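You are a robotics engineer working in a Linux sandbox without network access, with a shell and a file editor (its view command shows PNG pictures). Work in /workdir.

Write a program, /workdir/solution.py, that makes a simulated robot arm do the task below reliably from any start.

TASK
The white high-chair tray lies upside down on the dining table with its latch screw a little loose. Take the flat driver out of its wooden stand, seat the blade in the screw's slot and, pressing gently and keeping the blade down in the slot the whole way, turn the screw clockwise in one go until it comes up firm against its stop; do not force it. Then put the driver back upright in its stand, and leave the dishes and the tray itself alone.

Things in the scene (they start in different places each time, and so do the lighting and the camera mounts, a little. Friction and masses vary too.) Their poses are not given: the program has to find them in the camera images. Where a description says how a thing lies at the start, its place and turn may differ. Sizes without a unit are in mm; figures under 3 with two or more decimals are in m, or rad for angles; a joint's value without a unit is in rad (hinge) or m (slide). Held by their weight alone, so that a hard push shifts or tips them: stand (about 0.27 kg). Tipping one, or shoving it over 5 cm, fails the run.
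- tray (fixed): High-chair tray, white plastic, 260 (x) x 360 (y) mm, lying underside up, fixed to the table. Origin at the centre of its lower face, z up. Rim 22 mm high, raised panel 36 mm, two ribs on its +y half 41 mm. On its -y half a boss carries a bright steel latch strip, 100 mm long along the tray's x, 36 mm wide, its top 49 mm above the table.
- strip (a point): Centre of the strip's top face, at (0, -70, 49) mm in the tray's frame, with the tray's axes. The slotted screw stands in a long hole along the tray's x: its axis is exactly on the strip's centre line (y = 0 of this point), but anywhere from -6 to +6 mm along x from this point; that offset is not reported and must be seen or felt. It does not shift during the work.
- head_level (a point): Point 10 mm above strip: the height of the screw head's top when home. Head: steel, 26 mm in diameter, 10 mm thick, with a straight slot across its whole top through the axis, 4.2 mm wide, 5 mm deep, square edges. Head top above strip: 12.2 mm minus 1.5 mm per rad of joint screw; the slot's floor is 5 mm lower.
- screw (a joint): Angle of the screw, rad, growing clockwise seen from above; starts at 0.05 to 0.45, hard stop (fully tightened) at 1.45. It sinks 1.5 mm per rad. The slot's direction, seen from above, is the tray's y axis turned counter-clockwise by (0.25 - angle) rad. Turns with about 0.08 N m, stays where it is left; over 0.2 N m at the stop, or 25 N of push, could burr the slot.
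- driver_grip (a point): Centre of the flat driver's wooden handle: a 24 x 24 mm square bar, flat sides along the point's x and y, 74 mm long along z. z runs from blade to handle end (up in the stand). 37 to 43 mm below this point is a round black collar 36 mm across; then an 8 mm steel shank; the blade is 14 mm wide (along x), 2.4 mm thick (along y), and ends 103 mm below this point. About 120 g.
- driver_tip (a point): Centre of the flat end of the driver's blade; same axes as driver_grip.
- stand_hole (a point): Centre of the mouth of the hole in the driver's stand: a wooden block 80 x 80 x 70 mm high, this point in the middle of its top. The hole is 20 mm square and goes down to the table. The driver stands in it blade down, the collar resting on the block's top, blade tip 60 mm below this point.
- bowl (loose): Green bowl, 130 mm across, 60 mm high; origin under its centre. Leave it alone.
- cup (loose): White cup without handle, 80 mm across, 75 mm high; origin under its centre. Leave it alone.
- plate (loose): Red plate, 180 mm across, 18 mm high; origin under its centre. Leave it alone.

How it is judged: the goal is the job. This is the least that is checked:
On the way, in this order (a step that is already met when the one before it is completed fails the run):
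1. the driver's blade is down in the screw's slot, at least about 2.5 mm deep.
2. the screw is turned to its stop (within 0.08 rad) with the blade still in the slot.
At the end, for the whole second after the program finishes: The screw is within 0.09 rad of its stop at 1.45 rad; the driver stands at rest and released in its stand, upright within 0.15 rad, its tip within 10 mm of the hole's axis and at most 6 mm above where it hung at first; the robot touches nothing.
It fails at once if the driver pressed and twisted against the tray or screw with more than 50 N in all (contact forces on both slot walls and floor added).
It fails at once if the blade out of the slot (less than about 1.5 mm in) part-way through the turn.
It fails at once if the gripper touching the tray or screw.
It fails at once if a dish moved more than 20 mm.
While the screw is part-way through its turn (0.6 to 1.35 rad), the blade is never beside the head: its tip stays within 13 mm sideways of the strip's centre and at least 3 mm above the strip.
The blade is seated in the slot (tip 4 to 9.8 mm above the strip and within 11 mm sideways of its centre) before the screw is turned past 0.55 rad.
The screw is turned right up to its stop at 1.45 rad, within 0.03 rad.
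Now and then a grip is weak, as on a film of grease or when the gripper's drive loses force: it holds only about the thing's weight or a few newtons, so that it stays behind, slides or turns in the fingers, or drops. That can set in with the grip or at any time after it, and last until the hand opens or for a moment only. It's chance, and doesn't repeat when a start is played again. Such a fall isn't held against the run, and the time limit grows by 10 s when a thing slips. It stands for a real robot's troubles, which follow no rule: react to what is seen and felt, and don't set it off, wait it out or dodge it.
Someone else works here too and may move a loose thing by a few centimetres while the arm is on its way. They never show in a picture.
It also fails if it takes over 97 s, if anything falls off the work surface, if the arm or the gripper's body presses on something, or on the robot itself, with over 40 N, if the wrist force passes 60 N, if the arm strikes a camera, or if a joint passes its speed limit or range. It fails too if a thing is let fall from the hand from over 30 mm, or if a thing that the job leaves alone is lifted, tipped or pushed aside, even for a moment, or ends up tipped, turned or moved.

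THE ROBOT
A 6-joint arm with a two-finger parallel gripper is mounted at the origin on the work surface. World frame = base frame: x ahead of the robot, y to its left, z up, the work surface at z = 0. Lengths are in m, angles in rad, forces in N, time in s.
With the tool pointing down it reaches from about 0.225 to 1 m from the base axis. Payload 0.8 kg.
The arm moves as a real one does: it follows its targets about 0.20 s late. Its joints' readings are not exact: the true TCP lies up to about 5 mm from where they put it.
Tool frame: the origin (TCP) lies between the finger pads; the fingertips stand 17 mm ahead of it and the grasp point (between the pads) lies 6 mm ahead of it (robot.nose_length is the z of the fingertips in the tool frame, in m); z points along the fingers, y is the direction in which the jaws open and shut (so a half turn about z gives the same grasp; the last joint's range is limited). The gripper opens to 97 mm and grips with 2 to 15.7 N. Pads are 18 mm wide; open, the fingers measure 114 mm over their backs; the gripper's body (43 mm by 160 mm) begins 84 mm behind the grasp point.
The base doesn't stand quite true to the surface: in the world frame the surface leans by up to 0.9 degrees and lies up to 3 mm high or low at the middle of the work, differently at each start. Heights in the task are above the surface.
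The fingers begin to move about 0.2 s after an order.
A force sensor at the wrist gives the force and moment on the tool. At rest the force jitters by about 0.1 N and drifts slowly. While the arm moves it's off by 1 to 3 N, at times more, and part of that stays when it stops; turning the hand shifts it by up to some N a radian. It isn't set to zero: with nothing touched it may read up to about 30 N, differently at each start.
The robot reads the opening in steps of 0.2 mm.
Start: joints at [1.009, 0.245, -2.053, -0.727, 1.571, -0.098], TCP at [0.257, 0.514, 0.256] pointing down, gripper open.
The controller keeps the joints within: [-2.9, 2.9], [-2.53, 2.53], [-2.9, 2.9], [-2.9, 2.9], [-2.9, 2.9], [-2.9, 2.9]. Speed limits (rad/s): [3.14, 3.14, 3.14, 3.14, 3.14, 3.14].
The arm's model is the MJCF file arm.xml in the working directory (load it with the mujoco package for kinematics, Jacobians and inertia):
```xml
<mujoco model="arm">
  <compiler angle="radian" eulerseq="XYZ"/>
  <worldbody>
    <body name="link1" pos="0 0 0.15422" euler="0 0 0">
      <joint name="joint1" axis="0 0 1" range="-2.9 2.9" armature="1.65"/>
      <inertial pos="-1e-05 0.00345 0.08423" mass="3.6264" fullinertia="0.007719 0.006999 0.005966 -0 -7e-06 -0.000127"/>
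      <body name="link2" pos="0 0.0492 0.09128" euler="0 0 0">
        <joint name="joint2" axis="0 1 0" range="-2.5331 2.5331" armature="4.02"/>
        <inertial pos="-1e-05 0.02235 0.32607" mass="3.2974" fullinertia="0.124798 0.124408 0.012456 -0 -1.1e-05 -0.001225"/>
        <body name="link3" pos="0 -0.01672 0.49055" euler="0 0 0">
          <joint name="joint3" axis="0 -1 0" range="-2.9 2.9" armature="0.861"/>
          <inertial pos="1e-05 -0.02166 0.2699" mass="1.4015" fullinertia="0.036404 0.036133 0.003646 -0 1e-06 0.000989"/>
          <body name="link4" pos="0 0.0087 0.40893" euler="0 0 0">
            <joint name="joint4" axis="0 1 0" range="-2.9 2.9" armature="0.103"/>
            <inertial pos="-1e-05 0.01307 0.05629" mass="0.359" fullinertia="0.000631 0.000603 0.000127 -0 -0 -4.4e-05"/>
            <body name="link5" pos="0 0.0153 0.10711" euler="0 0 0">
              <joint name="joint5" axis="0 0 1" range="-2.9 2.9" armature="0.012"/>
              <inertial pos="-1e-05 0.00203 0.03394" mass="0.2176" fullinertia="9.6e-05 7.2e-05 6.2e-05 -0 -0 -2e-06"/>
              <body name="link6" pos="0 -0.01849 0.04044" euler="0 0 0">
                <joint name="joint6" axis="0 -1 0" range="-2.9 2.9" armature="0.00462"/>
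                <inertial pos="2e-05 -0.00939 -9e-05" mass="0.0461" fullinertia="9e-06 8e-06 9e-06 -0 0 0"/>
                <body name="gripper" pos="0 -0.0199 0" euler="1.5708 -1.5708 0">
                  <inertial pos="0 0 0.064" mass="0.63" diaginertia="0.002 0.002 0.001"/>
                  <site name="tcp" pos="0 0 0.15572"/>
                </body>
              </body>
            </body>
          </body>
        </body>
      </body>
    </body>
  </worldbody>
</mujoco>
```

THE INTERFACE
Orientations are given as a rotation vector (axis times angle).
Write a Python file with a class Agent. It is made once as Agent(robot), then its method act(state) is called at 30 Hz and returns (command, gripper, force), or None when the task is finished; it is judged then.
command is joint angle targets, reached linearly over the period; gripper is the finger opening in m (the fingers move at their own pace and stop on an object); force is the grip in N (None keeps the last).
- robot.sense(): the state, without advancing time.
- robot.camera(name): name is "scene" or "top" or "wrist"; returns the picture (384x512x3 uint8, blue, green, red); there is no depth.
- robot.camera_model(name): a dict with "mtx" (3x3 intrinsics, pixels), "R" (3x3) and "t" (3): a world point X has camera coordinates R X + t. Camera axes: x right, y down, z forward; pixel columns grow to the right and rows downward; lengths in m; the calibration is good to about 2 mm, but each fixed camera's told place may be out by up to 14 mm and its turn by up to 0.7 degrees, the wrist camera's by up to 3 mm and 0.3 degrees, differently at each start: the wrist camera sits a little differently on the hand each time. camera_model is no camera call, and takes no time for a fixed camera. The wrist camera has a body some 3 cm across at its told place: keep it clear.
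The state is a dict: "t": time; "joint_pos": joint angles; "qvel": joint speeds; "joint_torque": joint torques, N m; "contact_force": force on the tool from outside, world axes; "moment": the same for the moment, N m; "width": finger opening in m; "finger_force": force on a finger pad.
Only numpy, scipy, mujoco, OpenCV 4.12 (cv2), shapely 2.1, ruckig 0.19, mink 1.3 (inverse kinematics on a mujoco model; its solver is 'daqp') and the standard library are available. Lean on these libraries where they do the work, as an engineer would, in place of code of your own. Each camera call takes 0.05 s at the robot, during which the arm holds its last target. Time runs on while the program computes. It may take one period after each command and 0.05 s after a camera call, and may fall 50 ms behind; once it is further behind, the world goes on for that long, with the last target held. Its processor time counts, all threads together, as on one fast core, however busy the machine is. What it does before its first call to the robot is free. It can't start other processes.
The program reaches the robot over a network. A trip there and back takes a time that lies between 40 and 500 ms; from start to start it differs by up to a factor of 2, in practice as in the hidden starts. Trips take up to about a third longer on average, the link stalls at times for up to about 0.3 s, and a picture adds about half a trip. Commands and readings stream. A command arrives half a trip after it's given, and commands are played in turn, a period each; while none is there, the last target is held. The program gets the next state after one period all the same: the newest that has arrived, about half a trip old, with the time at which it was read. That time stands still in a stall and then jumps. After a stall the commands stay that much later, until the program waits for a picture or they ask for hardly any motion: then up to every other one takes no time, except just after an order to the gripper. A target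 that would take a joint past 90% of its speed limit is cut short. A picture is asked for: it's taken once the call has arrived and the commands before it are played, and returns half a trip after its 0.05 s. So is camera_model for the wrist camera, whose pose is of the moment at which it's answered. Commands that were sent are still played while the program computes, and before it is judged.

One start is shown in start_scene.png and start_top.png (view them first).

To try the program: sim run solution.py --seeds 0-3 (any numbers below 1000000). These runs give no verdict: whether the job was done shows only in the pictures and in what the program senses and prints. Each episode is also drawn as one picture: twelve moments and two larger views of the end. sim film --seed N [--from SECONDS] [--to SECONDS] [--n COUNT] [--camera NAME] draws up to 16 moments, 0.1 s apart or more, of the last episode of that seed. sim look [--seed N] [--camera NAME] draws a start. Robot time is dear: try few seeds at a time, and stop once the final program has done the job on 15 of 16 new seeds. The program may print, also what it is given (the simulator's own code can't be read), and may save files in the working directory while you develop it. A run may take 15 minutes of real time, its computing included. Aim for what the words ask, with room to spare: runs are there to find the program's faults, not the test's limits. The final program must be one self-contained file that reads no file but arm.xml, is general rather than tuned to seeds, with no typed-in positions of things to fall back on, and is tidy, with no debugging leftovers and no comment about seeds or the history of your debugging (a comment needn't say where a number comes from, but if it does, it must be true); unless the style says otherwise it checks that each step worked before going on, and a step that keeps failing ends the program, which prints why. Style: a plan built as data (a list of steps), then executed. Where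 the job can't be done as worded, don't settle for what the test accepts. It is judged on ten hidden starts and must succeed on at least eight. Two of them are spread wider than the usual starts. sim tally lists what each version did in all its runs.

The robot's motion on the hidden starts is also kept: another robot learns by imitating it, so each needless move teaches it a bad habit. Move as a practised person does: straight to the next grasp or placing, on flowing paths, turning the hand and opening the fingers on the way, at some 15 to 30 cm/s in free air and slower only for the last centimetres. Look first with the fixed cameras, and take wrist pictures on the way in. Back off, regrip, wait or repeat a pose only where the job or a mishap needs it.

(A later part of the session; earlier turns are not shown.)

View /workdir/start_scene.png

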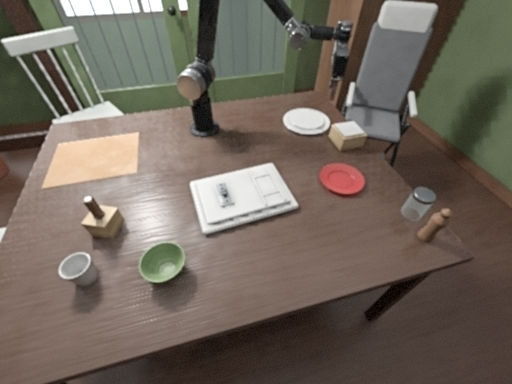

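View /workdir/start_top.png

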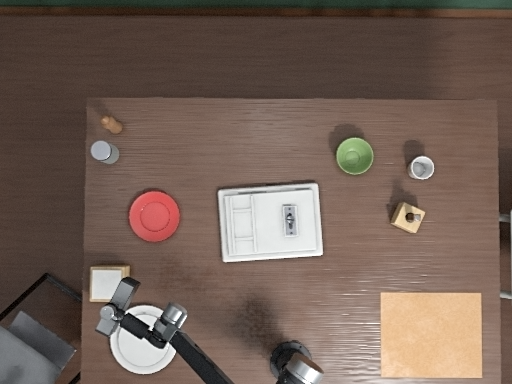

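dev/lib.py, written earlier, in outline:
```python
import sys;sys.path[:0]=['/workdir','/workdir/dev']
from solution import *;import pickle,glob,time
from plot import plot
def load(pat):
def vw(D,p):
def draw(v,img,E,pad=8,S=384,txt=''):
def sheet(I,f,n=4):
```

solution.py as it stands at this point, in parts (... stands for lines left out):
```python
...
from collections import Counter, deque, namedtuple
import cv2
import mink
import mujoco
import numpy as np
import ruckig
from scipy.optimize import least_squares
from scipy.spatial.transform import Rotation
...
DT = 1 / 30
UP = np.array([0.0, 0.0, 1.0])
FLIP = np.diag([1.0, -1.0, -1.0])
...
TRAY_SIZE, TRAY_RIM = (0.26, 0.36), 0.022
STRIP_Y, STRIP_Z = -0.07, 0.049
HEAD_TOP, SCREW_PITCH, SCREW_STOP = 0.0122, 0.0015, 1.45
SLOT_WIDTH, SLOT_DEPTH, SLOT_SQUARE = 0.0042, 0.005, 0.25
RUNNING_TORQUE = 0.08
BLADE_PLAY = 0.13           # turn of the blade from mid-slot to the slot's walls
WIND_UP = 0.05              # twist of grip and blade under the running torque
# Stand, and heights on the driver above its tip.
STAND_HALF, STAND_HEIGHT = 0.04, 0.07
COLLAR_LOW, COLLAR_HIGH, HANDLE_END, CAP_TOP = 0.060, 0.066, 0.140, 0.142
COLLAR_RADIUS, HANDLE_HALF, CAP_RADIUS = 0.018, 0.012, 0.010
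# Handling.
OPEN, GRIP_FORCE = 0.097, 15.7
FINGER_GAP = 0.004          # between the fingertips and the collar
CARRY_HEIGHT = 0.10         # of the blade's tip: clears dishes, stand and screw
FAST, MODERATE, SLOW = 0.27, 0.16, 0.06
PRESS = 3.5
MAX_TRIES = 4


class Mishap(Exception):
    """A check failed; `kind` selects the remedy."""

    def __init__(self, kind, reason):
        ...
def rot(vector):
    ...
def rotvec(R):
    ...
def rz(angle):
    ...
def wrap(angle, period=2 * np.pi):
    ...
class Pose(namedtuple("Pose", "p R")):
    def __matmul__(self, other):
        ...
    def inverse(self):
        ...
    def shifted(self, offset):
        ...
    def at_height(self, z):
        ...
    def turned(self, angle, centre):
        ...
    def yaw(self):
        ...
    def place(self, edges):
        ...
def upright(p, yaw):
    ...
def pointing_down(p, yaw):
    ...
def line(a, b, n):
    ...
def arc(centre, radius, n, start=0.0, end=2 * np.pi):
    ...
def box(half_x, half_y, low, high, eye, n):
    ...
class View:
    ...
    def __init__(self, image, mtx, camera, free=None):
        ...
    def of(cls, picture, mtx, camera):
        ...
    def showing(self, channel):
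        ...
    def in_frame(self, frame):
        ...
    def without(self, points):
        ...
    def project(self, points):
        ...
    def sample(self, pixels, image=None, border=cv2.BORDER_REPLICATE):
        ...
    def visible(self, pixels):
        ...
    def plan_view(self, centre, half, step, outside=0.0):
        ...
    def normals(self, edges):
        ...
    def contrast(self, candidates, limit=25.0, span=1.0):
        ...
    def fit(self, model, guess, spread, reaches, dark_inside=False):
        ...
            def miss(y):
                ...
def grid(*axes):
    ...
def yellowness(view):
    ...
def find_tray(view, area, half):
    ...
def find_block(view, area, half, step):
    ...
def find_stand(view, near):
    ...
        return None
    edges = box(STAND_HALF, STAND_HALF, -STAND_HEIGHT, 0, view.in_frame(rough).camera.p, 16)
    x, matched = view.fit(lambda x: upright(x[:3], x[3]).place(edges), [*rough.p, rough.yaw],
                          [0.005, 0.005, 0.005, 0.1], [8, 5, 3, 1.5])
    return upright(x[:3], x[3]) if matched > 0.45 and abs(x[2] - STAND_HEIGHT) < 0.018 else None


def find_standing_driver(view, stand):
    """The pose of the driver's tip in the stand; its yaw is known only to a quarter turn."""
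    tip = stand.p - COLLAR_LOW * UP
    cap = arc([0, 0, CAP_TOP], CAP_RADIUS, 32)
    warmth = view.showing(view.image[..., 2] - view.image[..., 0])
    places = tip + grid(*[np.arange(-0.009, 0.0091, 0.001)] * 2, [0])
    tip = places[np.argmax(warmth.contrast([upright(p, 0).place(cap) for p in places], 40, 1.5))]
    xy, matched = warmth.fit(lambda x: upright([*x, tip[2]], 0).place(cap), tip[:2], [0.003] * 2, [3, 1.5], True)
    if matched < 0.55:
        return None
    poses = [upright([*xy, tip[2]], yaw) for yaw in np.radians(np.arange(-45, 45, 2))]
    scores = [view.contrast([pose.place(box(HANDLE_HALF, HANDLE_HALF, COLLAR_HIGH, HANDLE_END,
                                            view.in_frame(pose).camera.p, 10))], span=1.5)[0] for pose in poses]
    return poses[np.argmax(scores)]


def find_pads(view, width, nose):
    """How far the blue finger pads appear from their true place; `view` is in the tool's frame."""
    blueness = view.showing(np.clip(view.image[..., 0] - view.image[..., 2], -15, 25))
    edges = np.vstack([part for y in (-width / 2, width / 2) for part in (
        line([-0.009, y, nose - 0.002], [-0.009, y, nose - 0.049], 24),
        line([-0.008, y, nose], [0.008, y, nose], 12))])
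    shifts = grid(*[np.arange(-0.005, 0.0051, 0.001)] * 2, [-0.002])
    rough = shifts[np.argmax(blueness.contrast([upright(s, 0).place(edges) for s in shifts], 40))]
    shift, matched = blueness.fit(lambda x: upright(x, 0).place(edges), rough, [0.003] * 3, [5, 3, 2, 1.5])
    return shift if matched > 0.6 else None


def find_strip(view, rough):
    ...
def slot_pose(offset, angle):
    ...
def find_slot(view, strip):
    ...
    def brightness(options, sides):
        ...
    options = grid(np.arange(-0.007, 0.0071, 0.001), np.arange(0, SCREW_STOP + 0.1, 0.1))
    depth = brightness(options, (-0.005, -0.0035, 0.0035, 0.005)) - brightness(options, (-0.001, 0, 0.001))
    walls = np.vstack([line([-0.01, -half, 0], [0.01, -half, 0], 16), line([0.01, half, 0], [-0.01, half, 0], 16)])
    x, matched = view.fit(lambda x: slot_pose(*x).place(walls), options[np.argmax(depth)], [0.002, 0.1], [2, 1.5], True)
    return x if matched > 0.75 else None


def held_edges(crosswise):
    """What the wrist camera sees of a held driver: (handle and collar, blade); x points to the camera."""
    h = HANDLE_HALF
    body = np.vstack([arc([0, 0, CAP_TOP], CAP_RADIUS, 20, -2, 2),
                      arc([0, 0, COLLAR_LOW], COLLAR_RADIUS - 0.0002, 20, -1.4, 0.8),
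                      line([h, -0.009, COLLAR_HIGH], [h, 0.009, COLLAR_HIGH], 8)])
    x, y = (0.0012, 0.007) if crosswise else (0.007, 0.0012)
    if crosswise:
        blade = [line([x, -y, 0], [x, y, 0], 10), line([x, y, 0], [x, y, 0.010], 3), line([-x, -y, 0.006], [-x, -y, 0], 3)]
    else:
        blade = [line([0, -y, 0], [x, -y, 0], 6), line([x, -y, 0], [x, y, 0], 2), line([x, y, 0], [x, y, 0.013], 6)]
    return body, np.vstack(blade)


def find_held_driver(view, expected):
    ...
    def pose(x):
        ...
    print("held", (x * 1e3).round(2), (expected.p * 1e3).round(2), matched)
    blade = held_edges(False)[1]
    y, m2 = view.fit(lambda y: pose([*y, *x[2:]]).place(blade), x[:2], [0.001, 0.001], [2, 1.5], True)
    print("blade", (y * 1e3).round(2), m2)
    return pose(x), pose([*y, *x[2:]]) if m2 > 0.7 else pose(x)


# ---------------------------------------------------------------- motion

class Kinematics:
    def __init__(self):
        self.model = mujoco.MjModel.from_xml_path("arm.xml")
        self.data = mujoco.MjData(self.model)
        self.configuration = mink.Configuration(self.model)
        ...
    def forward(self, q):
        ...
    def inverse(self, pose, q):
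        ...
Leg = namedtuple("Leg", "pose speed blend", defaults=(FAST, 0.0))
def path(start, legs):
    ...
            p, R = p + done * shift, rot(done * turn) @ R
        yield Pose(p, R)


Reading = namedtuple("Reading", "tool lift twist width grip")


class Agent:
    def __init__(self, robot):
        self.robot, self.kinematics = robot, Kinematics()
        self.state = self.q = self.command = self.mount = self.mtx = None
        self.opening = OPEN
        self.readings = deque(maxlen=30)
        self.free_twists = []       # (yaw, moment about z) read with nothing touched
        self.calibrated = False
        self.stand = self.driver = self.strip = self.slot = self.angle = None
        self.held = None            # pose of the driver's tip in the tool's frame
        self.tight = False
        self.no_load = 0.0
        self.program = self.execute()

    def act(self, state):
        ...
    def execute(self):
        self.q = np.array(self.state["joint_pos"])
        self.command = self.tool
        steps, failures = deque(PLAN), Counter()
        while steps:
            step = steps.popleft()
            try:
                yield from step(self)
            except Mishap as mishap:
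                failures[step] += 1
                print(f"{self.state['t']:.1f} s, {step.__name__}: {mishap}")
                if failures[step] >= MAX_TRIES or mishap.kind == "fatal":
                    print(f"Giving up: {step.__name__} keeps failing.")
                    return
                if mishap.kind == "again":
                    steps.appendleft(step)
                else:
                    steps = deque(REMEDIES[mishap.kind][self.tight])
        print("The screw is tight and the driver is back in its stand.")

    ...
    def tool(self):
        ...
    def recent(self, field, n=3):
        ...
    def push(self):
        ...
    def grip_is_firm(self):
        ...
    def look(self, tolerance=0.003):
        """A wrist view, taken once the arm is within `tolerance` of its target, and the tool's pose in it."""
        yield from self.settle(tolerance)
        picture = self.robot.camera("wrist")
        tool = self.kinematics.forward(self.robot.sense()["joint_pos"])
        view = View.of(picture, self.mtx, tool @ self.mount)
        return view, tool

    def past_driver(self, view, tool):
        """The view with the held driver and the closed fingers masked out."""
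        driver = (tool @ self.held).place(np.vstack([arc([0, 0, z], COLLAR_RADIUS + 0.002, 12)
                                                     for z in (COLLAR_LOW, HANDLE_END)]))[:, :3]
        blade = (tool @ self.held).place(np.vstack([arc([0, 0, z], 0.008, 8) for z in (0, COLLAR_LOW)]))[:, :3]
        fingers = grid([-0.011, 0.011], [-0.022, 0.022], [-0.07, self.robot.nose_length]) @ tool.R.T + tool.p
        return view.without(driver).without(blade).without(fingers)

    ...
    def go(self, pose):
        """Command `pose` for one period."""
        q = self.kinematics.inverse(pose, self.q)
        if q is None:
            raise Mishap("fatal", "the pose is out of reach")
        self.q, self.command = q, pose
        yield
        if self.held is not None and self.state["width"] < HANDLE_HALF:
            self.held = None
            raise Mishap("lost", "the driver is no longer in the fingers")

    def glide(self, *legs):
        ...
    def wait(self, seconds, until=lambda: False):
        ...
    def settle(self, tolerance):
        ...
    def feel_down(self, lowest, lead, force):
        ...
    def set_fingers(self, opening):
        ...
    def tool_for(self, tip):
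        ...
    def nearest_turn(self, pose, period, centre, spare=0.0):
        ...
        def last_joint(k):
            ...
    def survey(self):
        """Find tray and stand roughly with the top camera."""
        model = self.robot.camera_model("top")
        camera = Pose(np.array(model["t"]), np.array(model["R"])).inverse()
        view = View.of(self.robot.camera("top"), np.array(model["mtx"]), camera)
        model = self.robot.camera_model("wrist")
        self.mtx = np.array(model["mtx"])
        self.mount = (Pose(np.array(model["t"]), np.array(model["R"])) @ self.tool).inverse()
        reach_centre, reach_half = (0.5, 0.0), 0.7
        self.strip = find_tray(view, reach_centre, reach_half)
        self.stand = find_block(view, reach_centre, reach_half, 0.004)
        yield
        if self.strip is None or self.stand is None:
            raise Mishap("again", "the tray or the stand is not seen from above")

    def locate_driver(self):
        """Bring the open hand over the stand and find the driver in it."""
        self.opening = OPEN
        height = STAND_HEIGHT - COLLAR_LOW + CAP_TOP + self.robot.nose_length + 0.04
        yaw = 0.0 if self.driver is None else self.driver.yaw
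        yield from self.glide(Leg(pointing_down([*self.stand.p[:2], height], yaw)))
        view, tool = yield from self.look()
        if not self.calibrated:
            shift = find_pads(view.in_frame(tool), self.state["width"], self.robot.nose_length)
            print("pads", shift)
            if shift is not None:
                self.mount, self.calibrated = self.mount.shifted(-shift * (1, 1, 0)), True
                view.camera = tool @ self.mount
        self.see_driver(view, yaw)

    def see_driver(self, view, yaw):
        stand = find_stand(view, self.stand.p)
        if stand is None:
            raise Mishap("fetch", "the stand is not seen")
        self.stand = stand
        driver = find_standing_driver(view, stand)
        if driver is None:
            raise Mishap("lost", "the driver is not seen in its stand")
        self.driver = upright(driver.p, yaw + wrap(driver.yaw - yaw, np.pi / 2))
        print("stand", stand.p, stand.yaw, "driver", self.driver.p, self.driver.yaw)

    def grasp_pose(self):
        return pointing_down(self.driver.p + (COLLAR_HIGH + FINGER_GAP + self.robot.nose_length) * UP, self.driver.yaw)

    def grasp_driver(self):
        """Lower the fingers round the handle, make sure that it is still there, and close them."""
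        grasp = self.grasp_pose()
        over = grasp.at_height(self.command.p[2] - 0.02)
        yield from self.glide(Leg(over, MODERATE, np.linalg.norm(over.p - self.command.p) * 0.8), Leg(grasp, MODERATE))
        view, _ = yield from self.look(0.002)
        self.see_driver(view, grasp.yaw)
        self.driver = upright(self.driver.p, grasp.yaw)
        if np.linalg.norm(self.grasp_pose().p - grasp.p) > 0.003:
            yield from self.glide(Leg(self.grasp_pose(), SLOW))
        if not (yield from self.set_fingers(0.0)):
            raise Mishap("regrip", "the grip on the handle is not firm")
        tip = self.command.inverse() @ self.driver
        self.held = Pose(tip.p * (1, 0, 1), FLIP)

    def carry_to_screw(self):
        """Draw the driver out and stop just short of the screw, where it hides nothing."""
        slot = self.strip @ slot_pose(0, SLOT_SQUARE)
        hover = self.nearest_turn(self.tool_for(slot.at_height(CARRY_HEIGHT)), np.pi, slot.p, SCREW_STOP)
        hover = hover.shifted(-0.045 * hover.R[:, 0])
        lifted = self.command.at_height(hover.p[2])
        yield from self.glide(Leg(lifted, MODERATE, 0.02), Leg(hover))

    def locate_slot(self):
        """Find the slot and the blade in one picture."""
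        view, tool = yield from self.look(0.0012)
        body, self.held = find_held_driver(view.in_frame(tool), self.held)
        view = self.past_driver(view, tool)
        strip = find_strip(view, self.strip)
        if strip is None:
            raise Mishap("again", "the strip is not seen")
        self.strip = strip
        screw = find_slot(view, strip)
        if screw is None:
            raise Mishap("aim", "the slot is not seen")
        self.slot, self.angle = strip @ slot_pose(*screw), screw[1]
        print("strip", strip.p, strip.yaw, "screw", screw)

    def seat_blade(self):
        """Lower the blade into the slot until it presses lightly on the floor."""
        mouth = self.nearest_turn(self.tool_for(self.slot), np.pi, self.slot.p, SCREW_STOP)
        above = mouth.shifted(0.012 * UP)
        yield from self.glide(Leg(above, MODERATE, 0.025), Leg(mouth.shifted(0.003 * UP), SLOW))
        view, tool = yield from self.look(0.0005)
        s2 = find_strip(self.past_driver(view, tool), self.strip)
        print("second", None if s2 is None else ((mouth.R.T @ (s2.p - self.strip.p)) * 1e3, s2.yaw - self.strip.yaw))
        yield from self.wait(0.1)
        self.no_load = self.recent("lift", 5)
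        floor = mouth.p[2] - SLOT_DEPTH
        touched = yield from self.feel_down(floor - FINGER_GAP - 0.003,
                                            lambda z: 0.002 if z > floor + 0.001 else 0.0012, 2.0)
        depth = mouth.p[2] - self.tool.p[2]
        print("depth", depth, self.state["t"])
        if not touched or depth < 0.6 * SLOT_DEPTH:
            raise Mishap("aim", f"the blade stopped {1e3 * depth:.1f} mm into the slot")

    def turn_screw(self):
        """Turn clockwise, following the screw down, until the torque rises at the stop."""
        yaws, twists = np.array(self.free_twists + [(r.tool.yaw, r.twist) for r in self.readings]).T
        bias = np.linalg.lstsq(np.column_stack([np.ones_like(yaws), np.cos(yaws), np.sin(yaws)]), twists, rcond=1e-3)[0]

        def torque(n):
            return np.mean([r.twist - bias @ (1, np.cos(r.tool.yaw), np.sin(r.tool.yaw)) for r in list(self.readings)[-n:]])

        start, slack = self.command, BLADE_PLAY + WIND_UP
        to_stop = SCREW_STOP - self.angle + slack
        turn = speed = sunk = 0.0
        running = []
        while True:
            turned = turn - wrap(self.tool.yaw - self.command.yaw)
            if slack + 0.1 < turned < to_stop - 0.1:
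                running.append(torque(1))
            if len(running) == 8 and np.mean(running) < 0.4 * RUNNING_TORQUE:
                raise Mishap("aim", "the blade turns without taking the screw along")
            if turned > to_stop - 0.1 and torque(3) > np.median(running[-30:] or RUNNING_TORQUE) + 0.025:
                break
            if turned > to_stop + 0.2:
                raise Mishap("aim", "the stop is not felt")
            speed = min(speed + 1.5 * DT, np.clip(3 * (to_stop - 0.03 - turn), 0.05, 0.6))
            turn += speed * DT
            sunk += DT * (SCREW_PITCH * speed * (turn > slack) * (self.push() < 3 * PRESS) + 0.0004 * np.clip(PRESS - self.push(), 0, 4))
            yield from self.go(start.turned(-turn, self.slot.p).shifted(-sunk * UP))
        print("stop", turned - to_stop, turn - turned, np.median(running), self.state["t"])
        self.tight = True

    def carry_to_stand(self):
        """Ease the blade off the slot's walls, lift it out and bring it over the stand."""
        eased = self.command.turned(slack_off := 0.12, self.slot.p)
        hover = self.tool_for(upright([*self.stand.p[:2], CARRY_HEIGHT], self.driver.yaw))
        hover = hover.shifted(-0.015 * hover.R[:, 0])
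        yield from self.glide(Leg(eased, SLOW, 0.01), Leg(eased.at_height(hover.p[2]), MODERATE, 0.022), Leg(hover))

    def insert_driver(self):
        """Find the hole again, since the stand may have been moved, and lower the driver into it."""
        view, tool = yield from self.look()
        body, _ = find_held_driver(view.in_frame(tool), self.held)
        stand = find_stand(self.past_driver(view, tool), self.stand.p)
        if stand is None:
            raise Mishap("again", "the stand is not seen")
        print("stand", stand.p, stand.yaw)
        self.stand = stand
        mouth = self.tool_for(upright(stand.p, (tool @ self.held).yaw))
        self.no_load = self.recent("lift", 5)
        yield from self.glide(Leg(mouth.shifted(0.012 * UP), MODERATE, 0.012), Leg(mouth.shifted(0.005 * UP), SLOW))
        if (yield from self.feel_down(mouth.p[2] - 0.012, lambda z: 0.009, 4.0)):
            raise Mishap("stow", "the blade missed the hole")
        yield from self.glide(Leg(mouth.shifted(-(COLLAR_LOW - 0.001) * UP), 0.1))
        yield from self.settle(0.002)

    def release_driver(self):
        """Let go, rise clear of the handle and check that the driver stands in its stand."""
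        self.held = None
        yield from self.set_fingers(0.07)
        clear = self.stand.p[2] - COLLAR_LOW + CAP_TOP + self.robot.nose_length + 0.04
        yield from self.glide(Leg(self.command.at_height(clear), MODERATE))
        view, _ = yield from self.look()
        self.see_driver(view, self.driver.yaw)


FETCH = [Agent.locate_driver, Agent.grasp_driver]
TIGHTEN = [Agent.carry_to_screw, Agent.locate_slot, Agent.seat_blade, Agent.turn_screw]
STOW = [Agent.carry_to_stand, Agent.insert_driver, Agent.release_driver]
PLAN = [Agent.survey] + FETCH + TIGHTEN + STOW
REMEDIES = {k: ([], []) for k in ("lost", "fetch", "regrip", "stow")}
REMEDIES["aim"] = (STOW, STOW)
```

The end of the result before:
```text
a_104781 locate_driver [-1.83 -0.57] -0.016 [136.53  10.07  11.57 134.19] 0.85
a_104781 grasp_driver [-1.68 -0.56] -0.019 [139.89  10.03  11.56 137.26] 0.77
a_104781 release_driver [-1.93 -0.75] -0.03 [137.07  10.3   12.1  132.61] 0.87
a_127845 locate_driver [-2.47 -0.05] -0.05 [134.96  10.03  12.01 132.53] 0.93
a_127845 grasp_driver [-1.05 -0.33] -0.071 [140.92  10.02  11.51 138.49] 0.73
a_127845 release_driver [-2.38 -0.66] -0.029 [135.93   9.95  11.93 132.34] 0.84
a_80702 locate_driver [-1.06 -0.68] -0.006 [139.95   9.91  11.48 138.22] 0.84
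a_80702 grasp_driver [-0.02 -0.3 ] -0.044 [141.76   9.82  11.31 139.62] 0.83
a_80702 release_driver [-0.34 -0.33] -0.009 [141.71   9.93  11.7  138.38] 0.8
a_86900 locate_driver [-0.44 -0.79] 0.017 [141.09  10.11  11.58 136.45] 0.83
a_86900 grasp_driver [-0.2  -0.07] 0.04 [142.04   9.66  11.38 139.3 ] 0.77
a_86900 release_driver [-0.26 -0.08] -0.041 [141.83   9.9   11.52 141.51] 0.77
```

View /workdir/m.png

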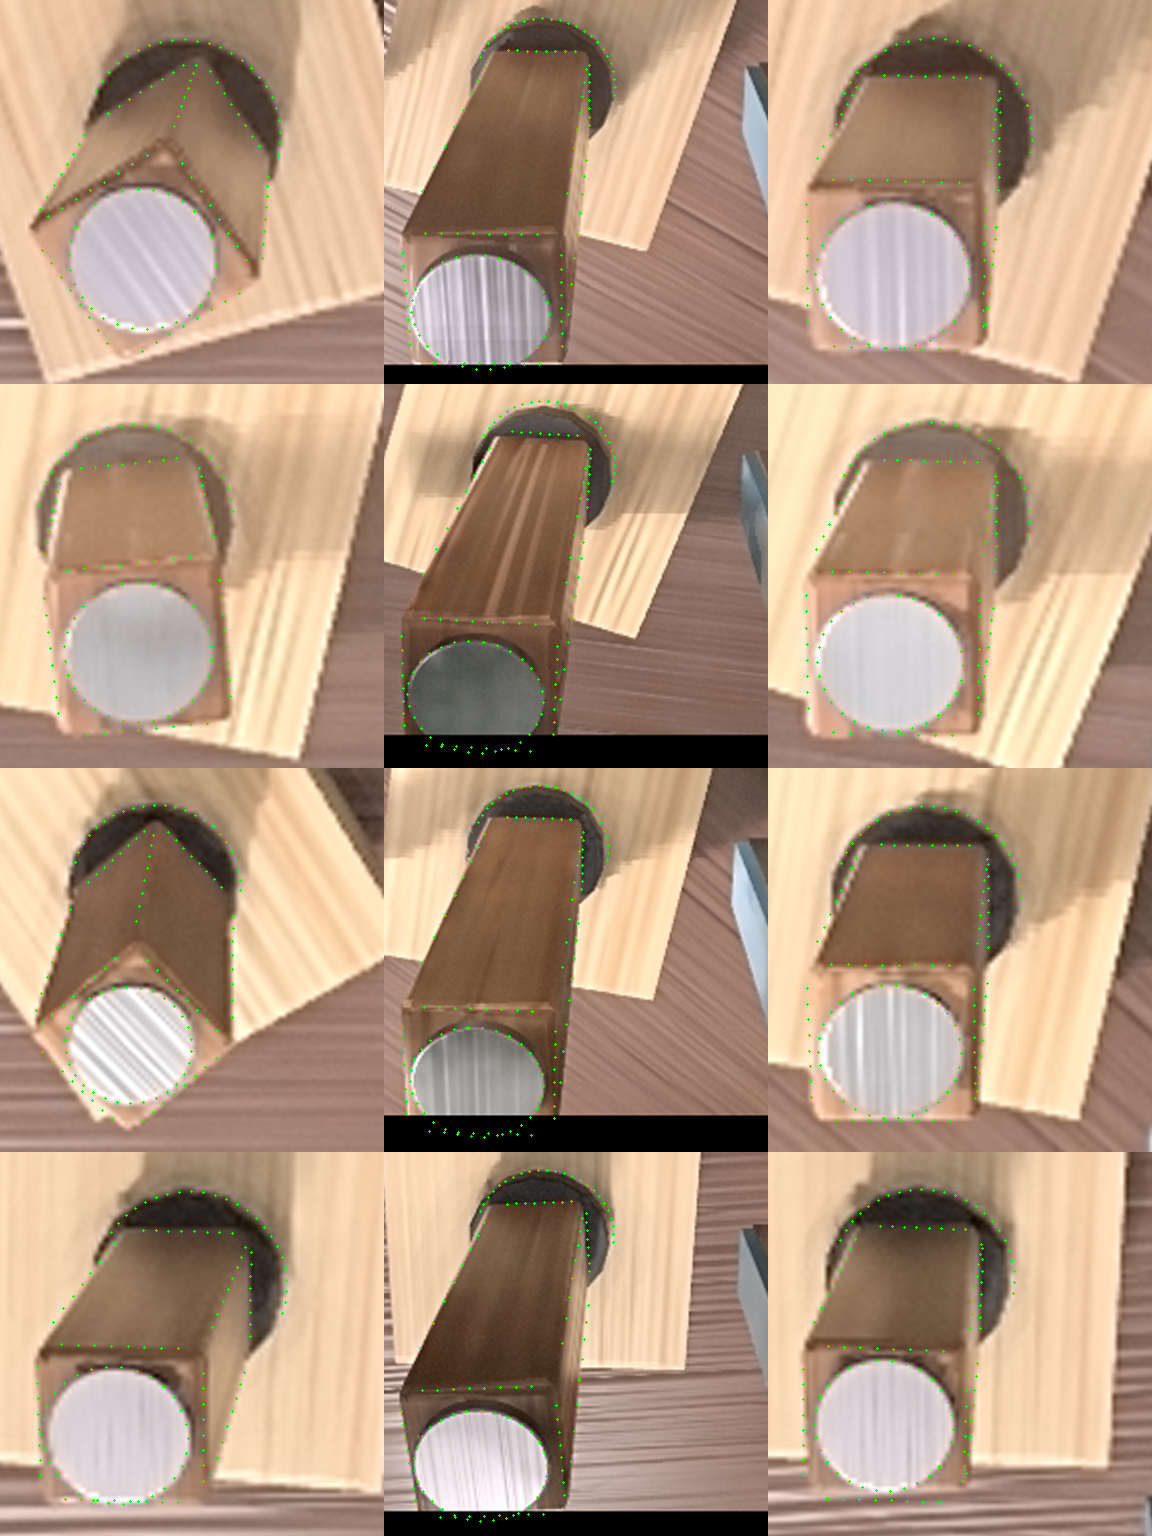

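```bash
cd /workdir; cat > dev/edit1.py <<'E'
import re
s=open('solution.py').read()
def between(a,b,new):
    global s
    i=s.index(a);j=s.index(b,i) if b else len(s);s=s[:i]+new+s[j:]
def rep(a,b):
    global s
    assert a in s,a;s=s.replace(a,b)
rep('''COLLAR_RADIUS, HANDLE_HALF, CAP_RADIUS = 0.018, 0.012, 0.010
''','''COLLAR_RADIUS, HANDLE_HALF, CAP_RADIUS = 0.018, 0.012, 0.010
ROUNDING = 0.0005           # rounded and faceted edges look this much smaller
PAD_MIDDLE = 0.096          # where the middle of the pads meets the handle
''')
rep('''CARRY_HEIGHT = 0.10         # of the blade's tip: clears dishes, stand and screw
''','''CARRY_HEIGHT = 0.115        # of the blade's tip: well clear of dishes, stand and screw
LOOK_HEIGHT = 0.21          # of the empty hand: the fingertips clear the standing driver
JOINT_SLACK = np.array([0, -0.009, 0.0075, 0.0035, 0, 0])   # lag from friction when a descent turns into a lift
''')
between('def find_standing_driver','def find_pads','''def driver_outline(eye):
    """The edges of cap, handle and collar that can be seen from `eye`, given in the driver's frame."""
    towards, half = np.arctan2(eye[1], eye[0]), HANDLE_HALF - ROUNDING
    return np.vstack([arc([0, 0, CAP_TOP], CAP_RADIUS, 30),
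                      arc([0, 0, COLLAR_LOW], COLLAR_RADIUS - ROUNDING, 24, towards - 1.4, towards + 1.4),
                      box(half, half, COLLAR_HIGH, HANDLE_END, eye, 8)])


def find_standing_driver(view, stand):
    """The pose of the driver's tip in the stand; its yaw is known only to a quarter turn."""
    cap = arc([0, 0, CAP_TOP - COLLAR_LOW], CAP_RADIUS, 32)
    warmth = view.showing(view.image[..., 2] - view.image[..., 0])
    places = stand.p + grid(*[np.arange(-0.009, 0.0091, 0.001)] * 2, [0])
    rough = places[np.argmax(warmth.contrast([upright(p, 0).place(cap) for p in places], 40, 1.5))]
    xy, matched = warmth.fit(lambda x: upright([*x, stand.p[2]], 0).place(cap), rough[:2], [0.003] * 2, [3, 1.5], True)
    if matched < 0.55:
        return None

    def pose(x):
        """From the place of the cap, the yaw, and the lean that comes with the table's."""
        return Pose(np.array([x[0], x[1], stand.p[2] + CAP_TOP - COLLAR_LOW]), rot([x[3], x[4], 0]) @ rz(x[2])) \\
            @ upright(-CAP_TOP * UP, 0)

    def outline(x):
        return driver_outline(view.in_frame(pose(x)).camera.p)

    options = grid(xy[:1], xy[1:], np.radians(np.arange(-45, 45, 3)), [0], [0])
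    rough = max(options, key=lambda x: view.contrast([pose(x).place(outline(x))], span=1.5)[0])
    edges = outline(rough)
    x, matched = view.fit(lambda x: pose(x).place(edges), rough, [0.001, 0.001, 0.05, 0.01, 0.01], [4, 3, 1.5])
    return pose(x) if matched > 0.45 else None


''')
between('def held_edges','# ---------------------------------------------------------------- motion','''def slipped(held, slide, pivot):
    """A held driver's pose after it slid along its axis and pivoted between the pads."""
    return held @ Pose(PAD_MIDDLE * UP, rot([0, pivot, 0])) @ upright(-(PAD_MIDDLE + slide) * UP, 0)


def find_slip(view, held):
    """How far the driver has slid and pivoted from `held`; `view` is in the tool's frame."""
    half = HANDLE_HALF - ROUNDING
    edges = np.vstack([arc([0, 0, CAP_TOP], CAP_RADIUS, 24, -2, 2),
                       arc([0, 0, COLLAR_LOW], COLLAR_RADIUS - ROUNDING, 20, -1.4, 0.8)]
                      + [line([half, -0.009, z], [half, 0.009, z], 10) for z in (COLLAR_HIGH, HANDLE_END)])

    def refine(guess):
        return view.fit(lambda x: slipped(held, x[0], x[1]).shifted([0, x[2], 0]).place(edges), [*guess, 0],
                        [0.002, 0.02, 0.001], [4, 2, 1.5])

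    x, matched = refine((0, 0))
    print("slip", (x * 1e3).round(1), round(matched, 2))
    if matched < 0.7:
        options = grid(np.arange(-0.006, 0.06, 0.001), np.arange(-0.5, 0.5, 0.02))
        scores = view.contrast([slipped(held, *option).place(edges) for option in options], span=2.0)
        other, better = max((refine(options[k]) for k in np.argsort(scores)[-4:]), key=lambda result: result[1])
        print("   other", (other * 1e3).round(1), round(better, 2))
        if better > matched + 0.1:
            x, matched = other, better
    return x[:2] if matched > 0.4 else None


def find_blade(view, held):
    """The tip's sideways shift from `held`, and the blade's turn from the pads' x (none or a quarter).

    The blade has to be seen against the white tray; `view` is in the tool's frame.
    """
    wide, thin, tall = 0.007, 0.0012, 0.013
    outlines = {
        0.0: np.vstack([line([0, -thin, 0], [wide, -thin, 0], 6), line([wide, -thin, 0], [wide, thin, 0], 3),
                        line([wide, thin, 0], [wide, thin, tall], 6)]),
        np.pi / 2: np.vstack([line([-thin, -wide, 0], [thin, -wide, 0], 2), line([thin, -wide, 0], [thin, wide, 0], 12),
                              line([thin, wide, 0], [thin, wide, 0.006], 3)])}
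    shifts = grid(np.arange(-0.002, 0.0021, 0.0005), np.arange(-0.002, 0.0021, 0.0005), [0])
    results = []
    for turn, edges in outlines.items():
        pixels, normal = view.normals(np.array([held.shifted(shift).place(edges) for shift in shifts]))
        darker = np.clip((view.sample(pixels + normal) - view.sample(pixels - normal)).mean(axis=2), -20, 20).mean(axis=1)
        results.append((darker.max(), turn, shifts[np.argmax(darker)]))
    score, turn, rough = max(results)
    x, matched = view.fit(lambda x: held.shifted([*x, 0]).place(outlines[turn]), rough[:2], [0.001] * 2, [1.5, 1.5], True)
    print("blade", [round(float(r[0]), 1) for r in results], (x * 1e3).round(2), round(matched, 2))
    return (np.array([*x, 0]), turn) if score > 5 and matched > 0.6 else None


''')
between('class Agent:',None,open('dev/agent.txt').read())
open('solution.py','w').write(s)
E
cat > dev/agent.txt <<'E'
class Agent:
    def __init__(self, robot):
        self.robot, self.kinematics = robot, Kinematics()
        self.state = self.q = self.command = None
        self.opening = OPEN
        self.readings = deque(maxlen=30)
        self.free_twists = []       # (yaw, moment about z) read with nothing touched
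        self.no_load = 0.0          # the vertical force read with nothing touched
        self.mtx = self.mount = None        # the wrist camera and its pose in the tool's frame
        self.calibrated = False
        self.stand = self.driver = self.strip = self.screw = None
        self.held = None            # the driver's tip in the tool's frame, x across the pads
        self.blade_turn = 0.0       # of the blade from that x
        self.lost_at = None
        self.tight = False
        self.failures = Counter()
        self.program = self.execute()

    def act(self, state):
        self.state = state
        self.readings.append(Reading(self.kinematics.forward(state["joint_pos"]), state["contact_force"][2],
                                     state["moment"][2], state["width"], state["finger_force"]))
        try:
            next(self.program)
        except StopIteration:
            return None
        return self.q, self.opening, GRIP_FORCE

    def execute(self):
        self.q, self.command = np.array(self.state["joint_pos"]), self.tool
        steps = deque(PLAN)
        while steps:
            step = steps.popleft()
            try:
                yield from step(self)
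            except Mishap as mishap:
                self.failures[step] += 1
                print(f"{self.state['t']:.1f} s, {step.__name__}: {mishap}")
                if mishap.kind == "fatal" or self.failures[step] >= MAX_TRIES:
                    print(f"Giving up: {step.__name__} cannot be done.")
                    return
                if mishap.kind == "again":
                    steps.appendleft(step)
                else:
                    remedy, rest = REMEDIES[mishap.kind]
                    steps = deque(remedy if self.tight else remedy + rest)
        print("The screw is tight and the driver is back in its stand.")

    # ------------------------------------------------------------ senses

    @property
    def tool(self):
        return self.readings[-1].tool

    @property
    def slot(self):
        return self.strip @ slot_pose(*self.screw)

    def recent(self, field, n=3):
        return np.mean([getattr(reading, field) for reading in list(self.readings)[-n:]])

    def push(self):
        return self.recent("lift") - self.no_load

    def grip_is_firm(self):
        return self.recent("grip") > 0.6 * GRIP_FORCE and abs(self.recent("width") - 2 * HANDLE_HALF) < 0.0012

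    def look(self, tolerance=0.004):
        """A wrist view, taken once the arm is within `tolerance` of its target, and the tool's pose in it."""
        yield from self.settle(tolerance)
        picture = self.robot.camera("wrist")
        tool = self.kinematics.forward(self.robot.sense()["joint_pos"])
        return View.of(picture, self.mtx, tool @ self.mount), tool

    def past_driver(self, view, tool):
        """The view with the held driver and the closed fingers masked out."""
        for radius, heights in ((COLLAR_RADIUS + 0.002, (COLLAR_LOW, HANDLE_END)), (0.008, (0, COLLAR_LOW))):
            rings = np.vstack([arc([0, 0, z], radius, 12) for z in heights])
            view = view.without((tool @ self.held).place(rings)[:, :3])
        fingers = grid([-0.011, 0.011], [-0.022, 0.022], [-0.07, self.robot.nose_length])
        return view.without(fingers @ tool.R.T + tool.p)

    def see_standing_driver(self, view):
        stand = find_stand(view, self.stand.p)
        if stand is None:
            raise Mishap("stand gone", "the stand is not where it was")
        self.stand = stand
        driver = find_standing_driver(view, stand)
        if driver is None:
            raise Mishap("fallen", "the driver is not in its stand")
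        yaw = stand.yaw if self.driver is None else self.command.yaw
        self.driver = driver @ upright([0, 0, 0], yaw + wrap(driver.yaw - yaw, np.pi / 2) - driver.yaw)
        print("stand", stand.p, round(stand.yaw, 3), "driver", self.driver.p, round(self.driver.yaw, 3), self.driver.R[:2, 2])

    def see_slip(self, view, tool):
        """Bring `held` up to date; True if the driver has slipped too far to work with."""
        slip = find_slip(view.in_frame(tool), self.held)
        if slip is None:
            return False
        slide, pivot = slip
        if abs(slide) > 0.002 or abs(pivot) > 0.015:
            self.held = slipped(self.held, slide * (abs(slide) > 0.002), pivot)
        return slide > 0.005 or abs(pivot) > 0.07

    # ------------------------------------------------------------ moves

    def go(self, pose):
        """Command `pose` for one period."""
        q = self.kinematics.inverse(pose, self.q)
        if q is None:
            raise Mishap("fatal", "the pose is out of reach")
        self.q, self.command = q, pose
        yield
        if self.held is not None and self.state["width"] < HANDLE_HALF:
            self.lost_at, self.held = (self.tool @ self.held).p, None
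            over_stand = np.linalg.norm((self.lost_at - self.stand.p)[:2]) < 0.03
            raise Mishap("left behind" if over_stand else "fallen", "the driver has left the fingers")

    def glide(self, *legs):
        for pose in path(self.command, legs):
            yield from self.go(pose)
            if self.tool.R[2, 2] < -0.999 and self.tool.p[2] > 0.165:
                self.free_twists.append((self.tool.yaw, self.readings[-1].twist))

    def wait(self, seconds, until=lambda: False):
        for _ in range(round(seconds / DT)):
            if until():
                return True
            yield from self.go(self.command)
        return until()

    def settle(self, tolerance):
        yield from self.wait(2.0, lambda: np.linalg.norm(self.tool.p - self.command.p) < tolerance
                             and np.linalg.norm(rotvec(self.tool.R @ self.command.R.T)) < 10 * tolerance)

    def lift_legs(self, start, height, blend=0.0):
        """Legs for a straight lift after a descent: they allow for the joints' friction, which would drag the tip aside."""
        slack = self.kinematics.forward(self.q + JOINT_SLACK).p - self.command.p
        return [Leg(start.shifted(slack), SLOW, 0.006), Leg(start.shifted(slack).at_height(height), MODERATE, blend)]

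    def approach_legs(self, goal):
        """Legs that end on `goal` moving down and a little inwards, so that no joint reverses in the descent from it."""
        outwards = goal.p * (1, 1, 0) / np.linalg.norm(goal.p[:2])
        return [Leg(goal.shifted(0.012 * UP + 0.003 * outwards), MODERATE, 0.015), Leg(goal, SLOW)]

    def feel_down(self, lowest, lead, force):
        """Descend to the height `lowest`, or until `force` is felt (then the result is True).

        The command never runs more than `lead(height)` ahead of the last reading, which bounds
        the push whatever the link's delay.
        """
        speed = 0.0
        for _ in range(round(12 / DT)):
            z = self.command.p[2]
            if self.push() > force or z <= lowest + 1e-6:
                break
            room = lead(z) - (self.tool.p[2] - z)
            speed += 0.5 * (max(8 * room, 0) - speed)
            yield from self.go(self.command.at_height(max(z - speed * DT, lowest)))
        return self.push() > force

    def open_fingers(self, opening):
        self.opening = opening
        yield from self.wait(2.5, lambda: self.state["width"] > min(opening - 0.002, 0.04))

    def close_fingers(self):
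        """Close on the handle; the result tells whether the grip is firm."""
        self.opening = 0.0
        yield from self.wait(2.0, lambda: self.grip_is_firm() or self.state["width"] < HANDLE_HALF)
        return self.grip_is_firm()

    def tool_for(self, tip):
        """The tool's pose that puts the held driver's tip at `tip`; a slight lean in the fingers is left as it is."""
        held = Pose(self.held.p, FLIP) if self.held.R[2, 2] < -np.cos(0.04) else self.held
        return tip @ held.inverse()

    def tool_in_slot(self, slot):
        """The tool's pose with the blade along `slot`, the way round that leaves the last joint most room."""
        def strain(pose):
            swing = np.arctan2(pose.p[1], pose.p[0]) - np.arctan2(self.command.p[1], self.command.p[0])
            turn = wrap(pose.yaw - self.command.yaw)
            return abs(self.q[5] + swing - turn + SCREW_STOP / 2) + 0.5 * abs(turn)
        return min((self.tool_for(slot @ upright([0, 0, 0], self.blade_turn + a)) for a in (0, np.pi)), key=strain)

    # ------------------------------------------------------------ steps

    def survey(self):
        """Find tray and stand roughly with the top camera."""
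        model = self.robot.camera_model("top")
        camera = Pose(np.array(model["t"]), np.array(model["R"])).inverse()
        view = View.of(self.robot.camera("top"), np.array(model["mtx"]), camera)
        if self.mount is None:
            model = self.robot.camera_model("wrist")
            self.mtx = np.array(model["mtx"])
            self.mount = (Pose(np.array(model["t"]), np.array(model["R"])) @ self.tool).inverse()
        self.strip = self.strip or find_tray(view, *WORKSPACE)
        stand = find_block(view, *WORKSPACE, 0.004)
        yield
        if self.strip is None or stand is None:
            raise Mishap("again", "the tray or the stand is not seen from above")
        self.stand = stand

    def locate_driver(self):
        """Bring the open hand over the stand and find the driver in it."""
        self.opening = OPEN
        over = pointing_down([*self.stand.p[:2], LOOK_HEIGHT], (self.driver or self.stand).yaw)
        rise = [Leg(self.command.at_height(LOOK_HEIGHT), MODERATE, 0.02)] if self.command.p[2] < LOOK_HEIGHT - 0.02 else []
        yield from self.glide(*rise, Leg(over))
        view, tool = yield from self.look()
        if not self.calibrated:
            shift = find_pads(view.in_frame(tool), self.state["width"], self.robot.nose_length)
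            print("pads", shift)
            if shift is not None:
                self.mount, self.calibrated = self.mount.shifted(-shift * (1, 1, 0)), True
                view.camera = tool @ self.mount
        self.see_standing_driver(view)

    def grasp_pose(self):
        middle = (self.driver @ upright(PAD_MIDDLE * UP, 0)).p
        return pointing_down([*middle[:2], self.driver.p[2] + COLLAR_HIGH + FINGER_GAP + self.robot.nose_length],
                             self.driver.yaw)

    def grasp_driver(self):
        """Lower the fingers round the handle, make sure that it is still there, and close them."""
        yield from self.open_fingers(OPEN)
        grasp = self.grasp_pose()
        over = grasp.at_height(max(self.command.p[2] - 0.02, grasp.p[2]))
        yield from self.glide(Leg(over, MODERATE, 0.02), Leg(grasp, MODERATE))
        view, _ = yield from self.look(0.003)
        self.see_standing_driver(view)
        if np.linalg.norm(self.grasp_pose().p - grasp.p) > 0.003:
            yield from self.glide(Leg(self.grasp_pose(), SLOW))
        if not (yield from self.close_fingers()):
            raise Mishap("again", "the grip on the handle is not firm")
        tip = self.tool.inverse() @ self.driver
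        self.held = Pose(tip.p * (1, 0, 1), rot([0, -tip.R[0, 2], 0]) @ FLIP)
        self.blade_turn = 0.0

    def lift_driver(self):
        """Draw the driver out of the hole and check that it has come along."""
        yield from self.glide(*self.lift_legs(self.command, self.tool_for(self.stand.at_height(CARRY_HEIGHT - 0.015)).p[2]))
        view, tool = yield from self.look(0.03)
        if self.see_slip(view, tool) or not self.grip_is_firm():
            raise Mishap("slipped in stand", "the driver slips in the fingers")

    def carry_to_screw(self):
        """Stop just short of the screw, where the driver hides nothing and the blade shows against the tray."""
        slot = self.strip @ slot_pose(*(self.screw if self.screw is not None else (0, SLOT_SQUARE)))
        hover = self.tool_in_slot(slot.at_height(CARRY_HEIGHT - 0.015))
        hover = hover.shifted(-(0.045 + 0.012 * (self.failures[Agent.locate_slot] % 2)) * hover.R[:, 0])
        in_slot = (self.command @ self.held).p[2] < STRIP_Z + 0.025
        yield from self.glide(*(self.lift_legs(self.command, hover.p[2], 0.02) if in_slot else []), Leg(hover))

    def locate_slot(self):
        """Find the blade and the slot in one picture."""
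        view, tool = yield from self.look()
        if self.see_slip(view, tool):
            raise Mishap("slipped", "the driver has slipped in the fingers")
        strip = find_strip(self.past_driver(view, tool), self.strip)
        if strip is None:
            raise Mishap("missed", "the strip is not seen")
        self.strip = strip
        blade = find_blade(view.in_frame(tool), self.held)
        screw = find_slot(view, strip)
        if blade is None or screw is None:
            raise Mishap("missed", "the blade or the slot is not seen")
        self.screw, (shift, self.blade_turn) = screw, blade
        # The pads centre the driver, so a shift along their y is an error in the camera's mount.
        self.held = self.held.shifted(shift * (1, 0, 0))
        self.mount = self.mount.shifted(-shift * (0, 1, 0))
        self.strip = strip.shifted(-shift[1] * tool.R[:, 1])
        print("strip", strip.p, round(strip.yaw, 3), "screw", screw)

    def seat_blade(self):
        """Take a last look from just above the slot, then lower the blade until it presses lightly on the floor."""
        clearance = 0.0035 * UP
        yield from self.glide(*self.approach_legs(self.tool_in_slot(self.slot).shifted(clearance)))
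        view, tool = yield from self.look(0.001)
        s2 = find_strip(self.past_driver(view, tool), self.strip)
        print("second", None if s2 is None else ((tool.R.T @ (s2.p - self.strip.p)) * 1e3, round(s2.yaw - self.strip.yaw, 3)))
        self.strip = s2 or self.strip
        aside = (0, 0.0008, -0.0008, 0)[self.failures[Agent.seat_blade]]
        mouth = self.tool_in_slot(self.slot @ upright([0, aside, 0], 0))
        yield from self.go(mouth.at_height(self.command.p[2]))
        yield from self.settle(0.0005)
        self.no_load = self.recent("lift", 5)
        floor = mouth.p[2] - SLOT_DEPTH
        touched = yield from self.feel_down(floor - FINGER_GAP - 0.003,
                                            lambda z: 0.002 if z > floor + 0.0015 else 0.0009, 2.0)
        depth = mouth.p[2] - self.tool.p[2]
        print("depth", round(depth * 1e3, 2), self.state["t"])
        if not touched or depth < 0.6 * SLOT_DEPTH:
            raise Mishap("missed", f"the blade stopped {1e3 * depth:.1f} mm into the slot")

    def torque_gauge(self):
        """A function for the torque on the screw over the last n readings, less the sensor's yaw-dependent offset."""
        def terms(yaw):
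            return 1.0, np.cos(yaw), np.sin(yaw)
        yaws, twists = zip(*self.free_twists, *((r.tool.yaw, r.twist) for r in self.readings))
        offset = np.linalg.lstsq([terms(yaw) for yaw in yaws], twists, rcond=1e-3)[0]
        return lambda n: np.mean([r.twist - offset @ terms(r.tool.yaw) for r in list(self.readings)[-n:]])

    def turn_screw(self):
        """Turn clockwise, following the screw down, until the torque rises at the stop."""
        torque, start, axis = self.torque_gauge(), self.command, self.slot.p
        take_up = BLADE_PLAY + WIND_UP
        to_stop = SCREW_STOP - self.screw[1] + take_up
        turn = speed = sunk = sure = 0.0
        running, regrips = [], 0
        while True:
            turned = turn - wrap(self.tool.yaw - self.command.yaw)
            if self.grip_is_firm():
                sure = turned
            else:
                regrips += 1
                if regrips >= MAX_TRIES:
                    raise Mishap("fatal", "the grip keeps giving way")
                print(f"{self.state['t']:.1f} s, turn_screw: the grip gives way; gripping again with the blade in the slot")
                turn, speed = max(sure - 0.1, 0.0), 0.0
                yield from self.regrip_in_slot(start.turned(-turn, axis).shifted(-sunk * UP))
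                continue
            if take_up + 0.05 < turned < to_stop - 0.1:
                running.append(torque(1))
            if len(running) == 6 and np.mean(running) < 0.3 * RUNNING_TORQUE:
                raise Mishap("missed", "the blade turns without taking the screw along")
            if turned > to_stop - 0.1 and torque(3) > np.median(running[-30:] or RUNNING_TORQUE) + STOP_RISE:
                break
            if turned > to_stop + 0.2:
                raise Mishap("missed", "the stop is not felt")
            speed = min(speed + 1.5 * DT, np.clip(3 * (to_stop - 0.02 - turn), 0.05, 0.6))
            turn += speed * DT
            follow = SCREW_PITCH * speed * np.clip(2 - self.push() / (1.3 * PRESS), 0, 1) * (turn > take_up)
            sunk += DT * (follow + 0.0004 * np.clip(PRESS - self.push(), 0, 4))
            yield from self.go(start.turned(-turn, axis).shifted(-sunk * UP))
        print("stop", round(turned - to_stop, 3), round(np.median(running), 3), self.state["t"])
        self.tight = True

    def regrip_in_slot(self, pose):
        """Open the fingers just enough to renew the grip; they keep the driver upright in the slot."""
        yield from self.glide(Leg(pose, SLOW))
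        yield from self.settle(0.002)
        self.opening = 2 * HANDLE_HALF + 0.009
        yield from self.wait(1.5, lambda: self.state["width"] > self.opening - 0.002 and self.recent("grip") < 0.5)
        yield from self.close_fingers()

    def carry_to_stand(self):
        """Bring the driver over the stand; if it is in the slot, ease the blade off the walls and lift it out first."""
        hover = self.tool_for(upright([*self.stand.p[:2], CARRY_HEIGHT], self.driver.yaw))
        hover = hover.shifted(-0.012 * hover.R[:, 0])
        legs = []
        if (self.command @ self.held).p[2] < STRIP_Z + 0.025:
            eased = self.command.turned(BLADE_PLAY, self.slot.p)
            legs = [Leg(eased, SLOW, 0.01)] + self.lift_legs(eased, hover.p[2], 0.03)
        yield from self.glide(*legs, Leg(hover))

    def locate_hole(self):
        """Look again for the stand, which may have been moved, and for the driver in the fingers."""
        view, tool = yield from self.look()
        self.see_slip(view, tool)
        stand = find_stand(self.past_driver(view, tool), self.stand.p)
        if stand is None:
            yield from self.glide(Leg(self.command.shifted(0.03 * (UP - self.command.R[:, 0])), MODERATE))
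            raise Mishap("again", "the stand is not seen")
        print("hole", stand.p, round(stand.yaw, 3))
        self.stand = stand

    def insert_driver(self):
        """Feel the blade into the hole and lower the collar onto the stand."""
        mouth = self.tool_for(upright(self.stand.p, self.driver.yaw))
        self.no_load = self.recent("lift", 5)
        if (self.command @ self.held).p[2] > self.stand.p[2]:
            yield from self.glide(*self.approach_legs(mouth.shifted(0.006 * UP)))
            yield from self.settle(0.002)
            if (yield from self.feel_down(mouth.p[2] - 0.011, lambda z: 0.008, 4.0)):
                yield from self.glide(Leg(mouth.shifted(0.04 * UP), MODERATE))
                raise Mishap("hole missed", "the blade has missed the hole")
        yield from self.glide(Leg(mouth.shifted(-(COLLAR_LOW - 0.001) * UP), 0.1))
        yield from self.settle(0.003)

    def release_driver(self):
        """Let go, rise clear of the handle and check that the driver stands in its stand."""
        self.held, self.lost_at = None, self.stand.p
        yield from self.open_fingers(0.07)
        yield from self.glide(Leg(self.command.at_height(LOOK_HEIGHT), MODERATE))
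        view, _ = yield from self.look()
        self.see_standing_driver(view)

    def locate_fallen_driver(self):
        self.opening = OPEN
        for d in ([0, 0, 0.27], [0.0, 0.06, 0.2]):
            yield from self.glide(Leg(pointing_down([*self.lost_at[:2], 0], self.command.yaw).shifted(d)))
            yield from self.look(0.001)
        self.robot.camera("top")
        raise Mishap("fatal", "x")


FETCH = [Agent.locate_driver, Agent.grasp_driver, Agent.lift_driver]
TIGHTEN = [Agent.carry_to_screw, Agent.locate_slot, Agent.seat_blade, Agent.turn_screw]
STOW = [Agent.carry_to_stand, Agent.locate_hole, Agent.insert_driver, Agent.release_driver]
PLAN = [Agent.survey] + FETCH + TIGHTEN + STOW

# For each kind of mishap: the steps that put it right, and those that follow if the screw is not yet tight.
FROM_GRASP = FETCH[1:] + TIGHTEN + STOW
REMEDIES = {
    "stand gone": ([Agent.survey, Agent.locate_driver], FROM_GRASP),
    "left behind": ([Agent.locate_driver], FROM_GRASP),
    "slipped in stand": (STOW[2:], FROM_GRASP),
    "slipped": (STOW, FROM_GRASP),
    "hole missed": (STOW[1:], FROM_GRASP),
    "missed": ([], TIGHTEN + STOW),
    "fallen": ([Agent.locate_fallen_driver], []),
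}
E
python dev/edit1.py; python - <<'E'
s=open('/workdir/solution.py').read()
s=s.replace("PRESS = 3.5\n","PRESS = 3.5                 # on the blade while turning\nSTOP_RISE = 0.025           # of the torque, that marks the stop\nWORKSPACE = (0.5, 0.0), 0.7  # centre and half-width of a square round the arm's reach\n")
open('/workdir/solution.py','w').write(s)
E
cat > dev/b5.py <<'E'
from lib import *
for n,D in load(sys.argv[1]):
    print(n)
    for p in D['pics']:
        if p['cam']!='wrist':continue
        v,tool=vw(D,p);t=time.process_time()
        if p['name'] in('locate_driver','grasp_driver','release_driver'):
            st=find_stand(v,p['stand'][0]);d=find_standing_driver(v,st);print(p['name'],(d.p+.06*d.R[:,2]-st.p)*1e3,round(d.yaw,3),d.R[:2,2]*1e3,round(time.process_time()-t,2))
            if p['name']=='grasp_driver':
                tip=K.forward(p['q']).inverse()@d;held=Pose(tip.p * (1, 0, 1), rot([0, -tip.R[0, 2], 0]) @ FLIP);print(held.p*1e3,held.R[0,2],tip.R[0,2])
        if p['name'] in('locate_slot','insert_driver'):
            find_slip(v.in_frame(tool),held)
        if p['name']=='locate_slot': find_blade(v.in_frame(tool),held)
E
python dev/b5.py a_
```

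```text
a_104781
locate_driver [0.3  0.14 0.01] 0.6 [17.56 -3.47] 0.07
grasp_driver [ 0.38 -0.29  0.02] 0.567 [19.2  -0.57] 0.07
[-2.33 -0.   87.53] 0.015794271622802426 0.015794928367105446
slip [-0.3  5.9  0.5] 0.86
blade [20.0, 9.3] [-0.18 -0.52] 1.0
slip [-0.1  2.7  0.3] 0.95
release_driver [-0.23 -0.71  0.01] 0.564 [17.21 -1.08] 0.06
a_127845
locate_driver [ 0.12 -0.32  0.03] 0.103 [27.02 -5.27] 0.06
grasp_driver [ 0.46 -0.45  0.03] 0.091 [27.64 -8.11] 0.06
[-3.98 -0.   87.63] 0.026029417801369536 0.026032357985691677
slip [ 0.8 -4.9  0.4] 0.86
blade [13.1, 11.3] [-1.16 -0.45] 0.73
slip [ 1.4 -0.4  0.2] 0.94
release_driver [ 2.79 -1.35  0.04] 0.136 [29.01 -8.43] 0.09
a_80702
locate_driver [-0.06 -0.31  0.01] -0.824 [  5.23 -10.86] 0.1
grasp_driver [-0.04 -0.56  0.01] 0.705 [  7.51 -10.61] 0.11
[ 0.51 -0.   86.82] -0.0017428899885006887 -0.0017428908708880299
slip [0.7 0.  0.7] 0.89
blade [20.0, 8.4] [ 0.58 -0.5 ] 0.8
slip [ 0.7 -0.8  0.5] 0.95
release_driver [ 0.71 -0.99  0.01] 0.652 [  7.9  -15.87] 0.11
a_86900
locate_driver [-0.1  -0.14  0.01] -0.035 [ -8.09 -14.26] 0.11
grasp_driver [-0.31 -0.31  0.01] -0.022 [ -7.93 -16.91] 0.1
[ 0.59 -0.   87.43] -0.007032509889633233 -0.007032567857787154
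slip [-0.6  8.5  0.8] 0.77
blade [20.0, 7.6] [-0.5  -0.94] 0.8
slip [-0.6  8.   0.7] 0.81
blade [20.0, 7.6] [-0.53 -0.95] 0.8
slip [-1.3 -0.5  0.3] 0.83
release_driver [-0.45 -0.84  0.01] -0.079 [ -8.77 -12.26] 0.11
```

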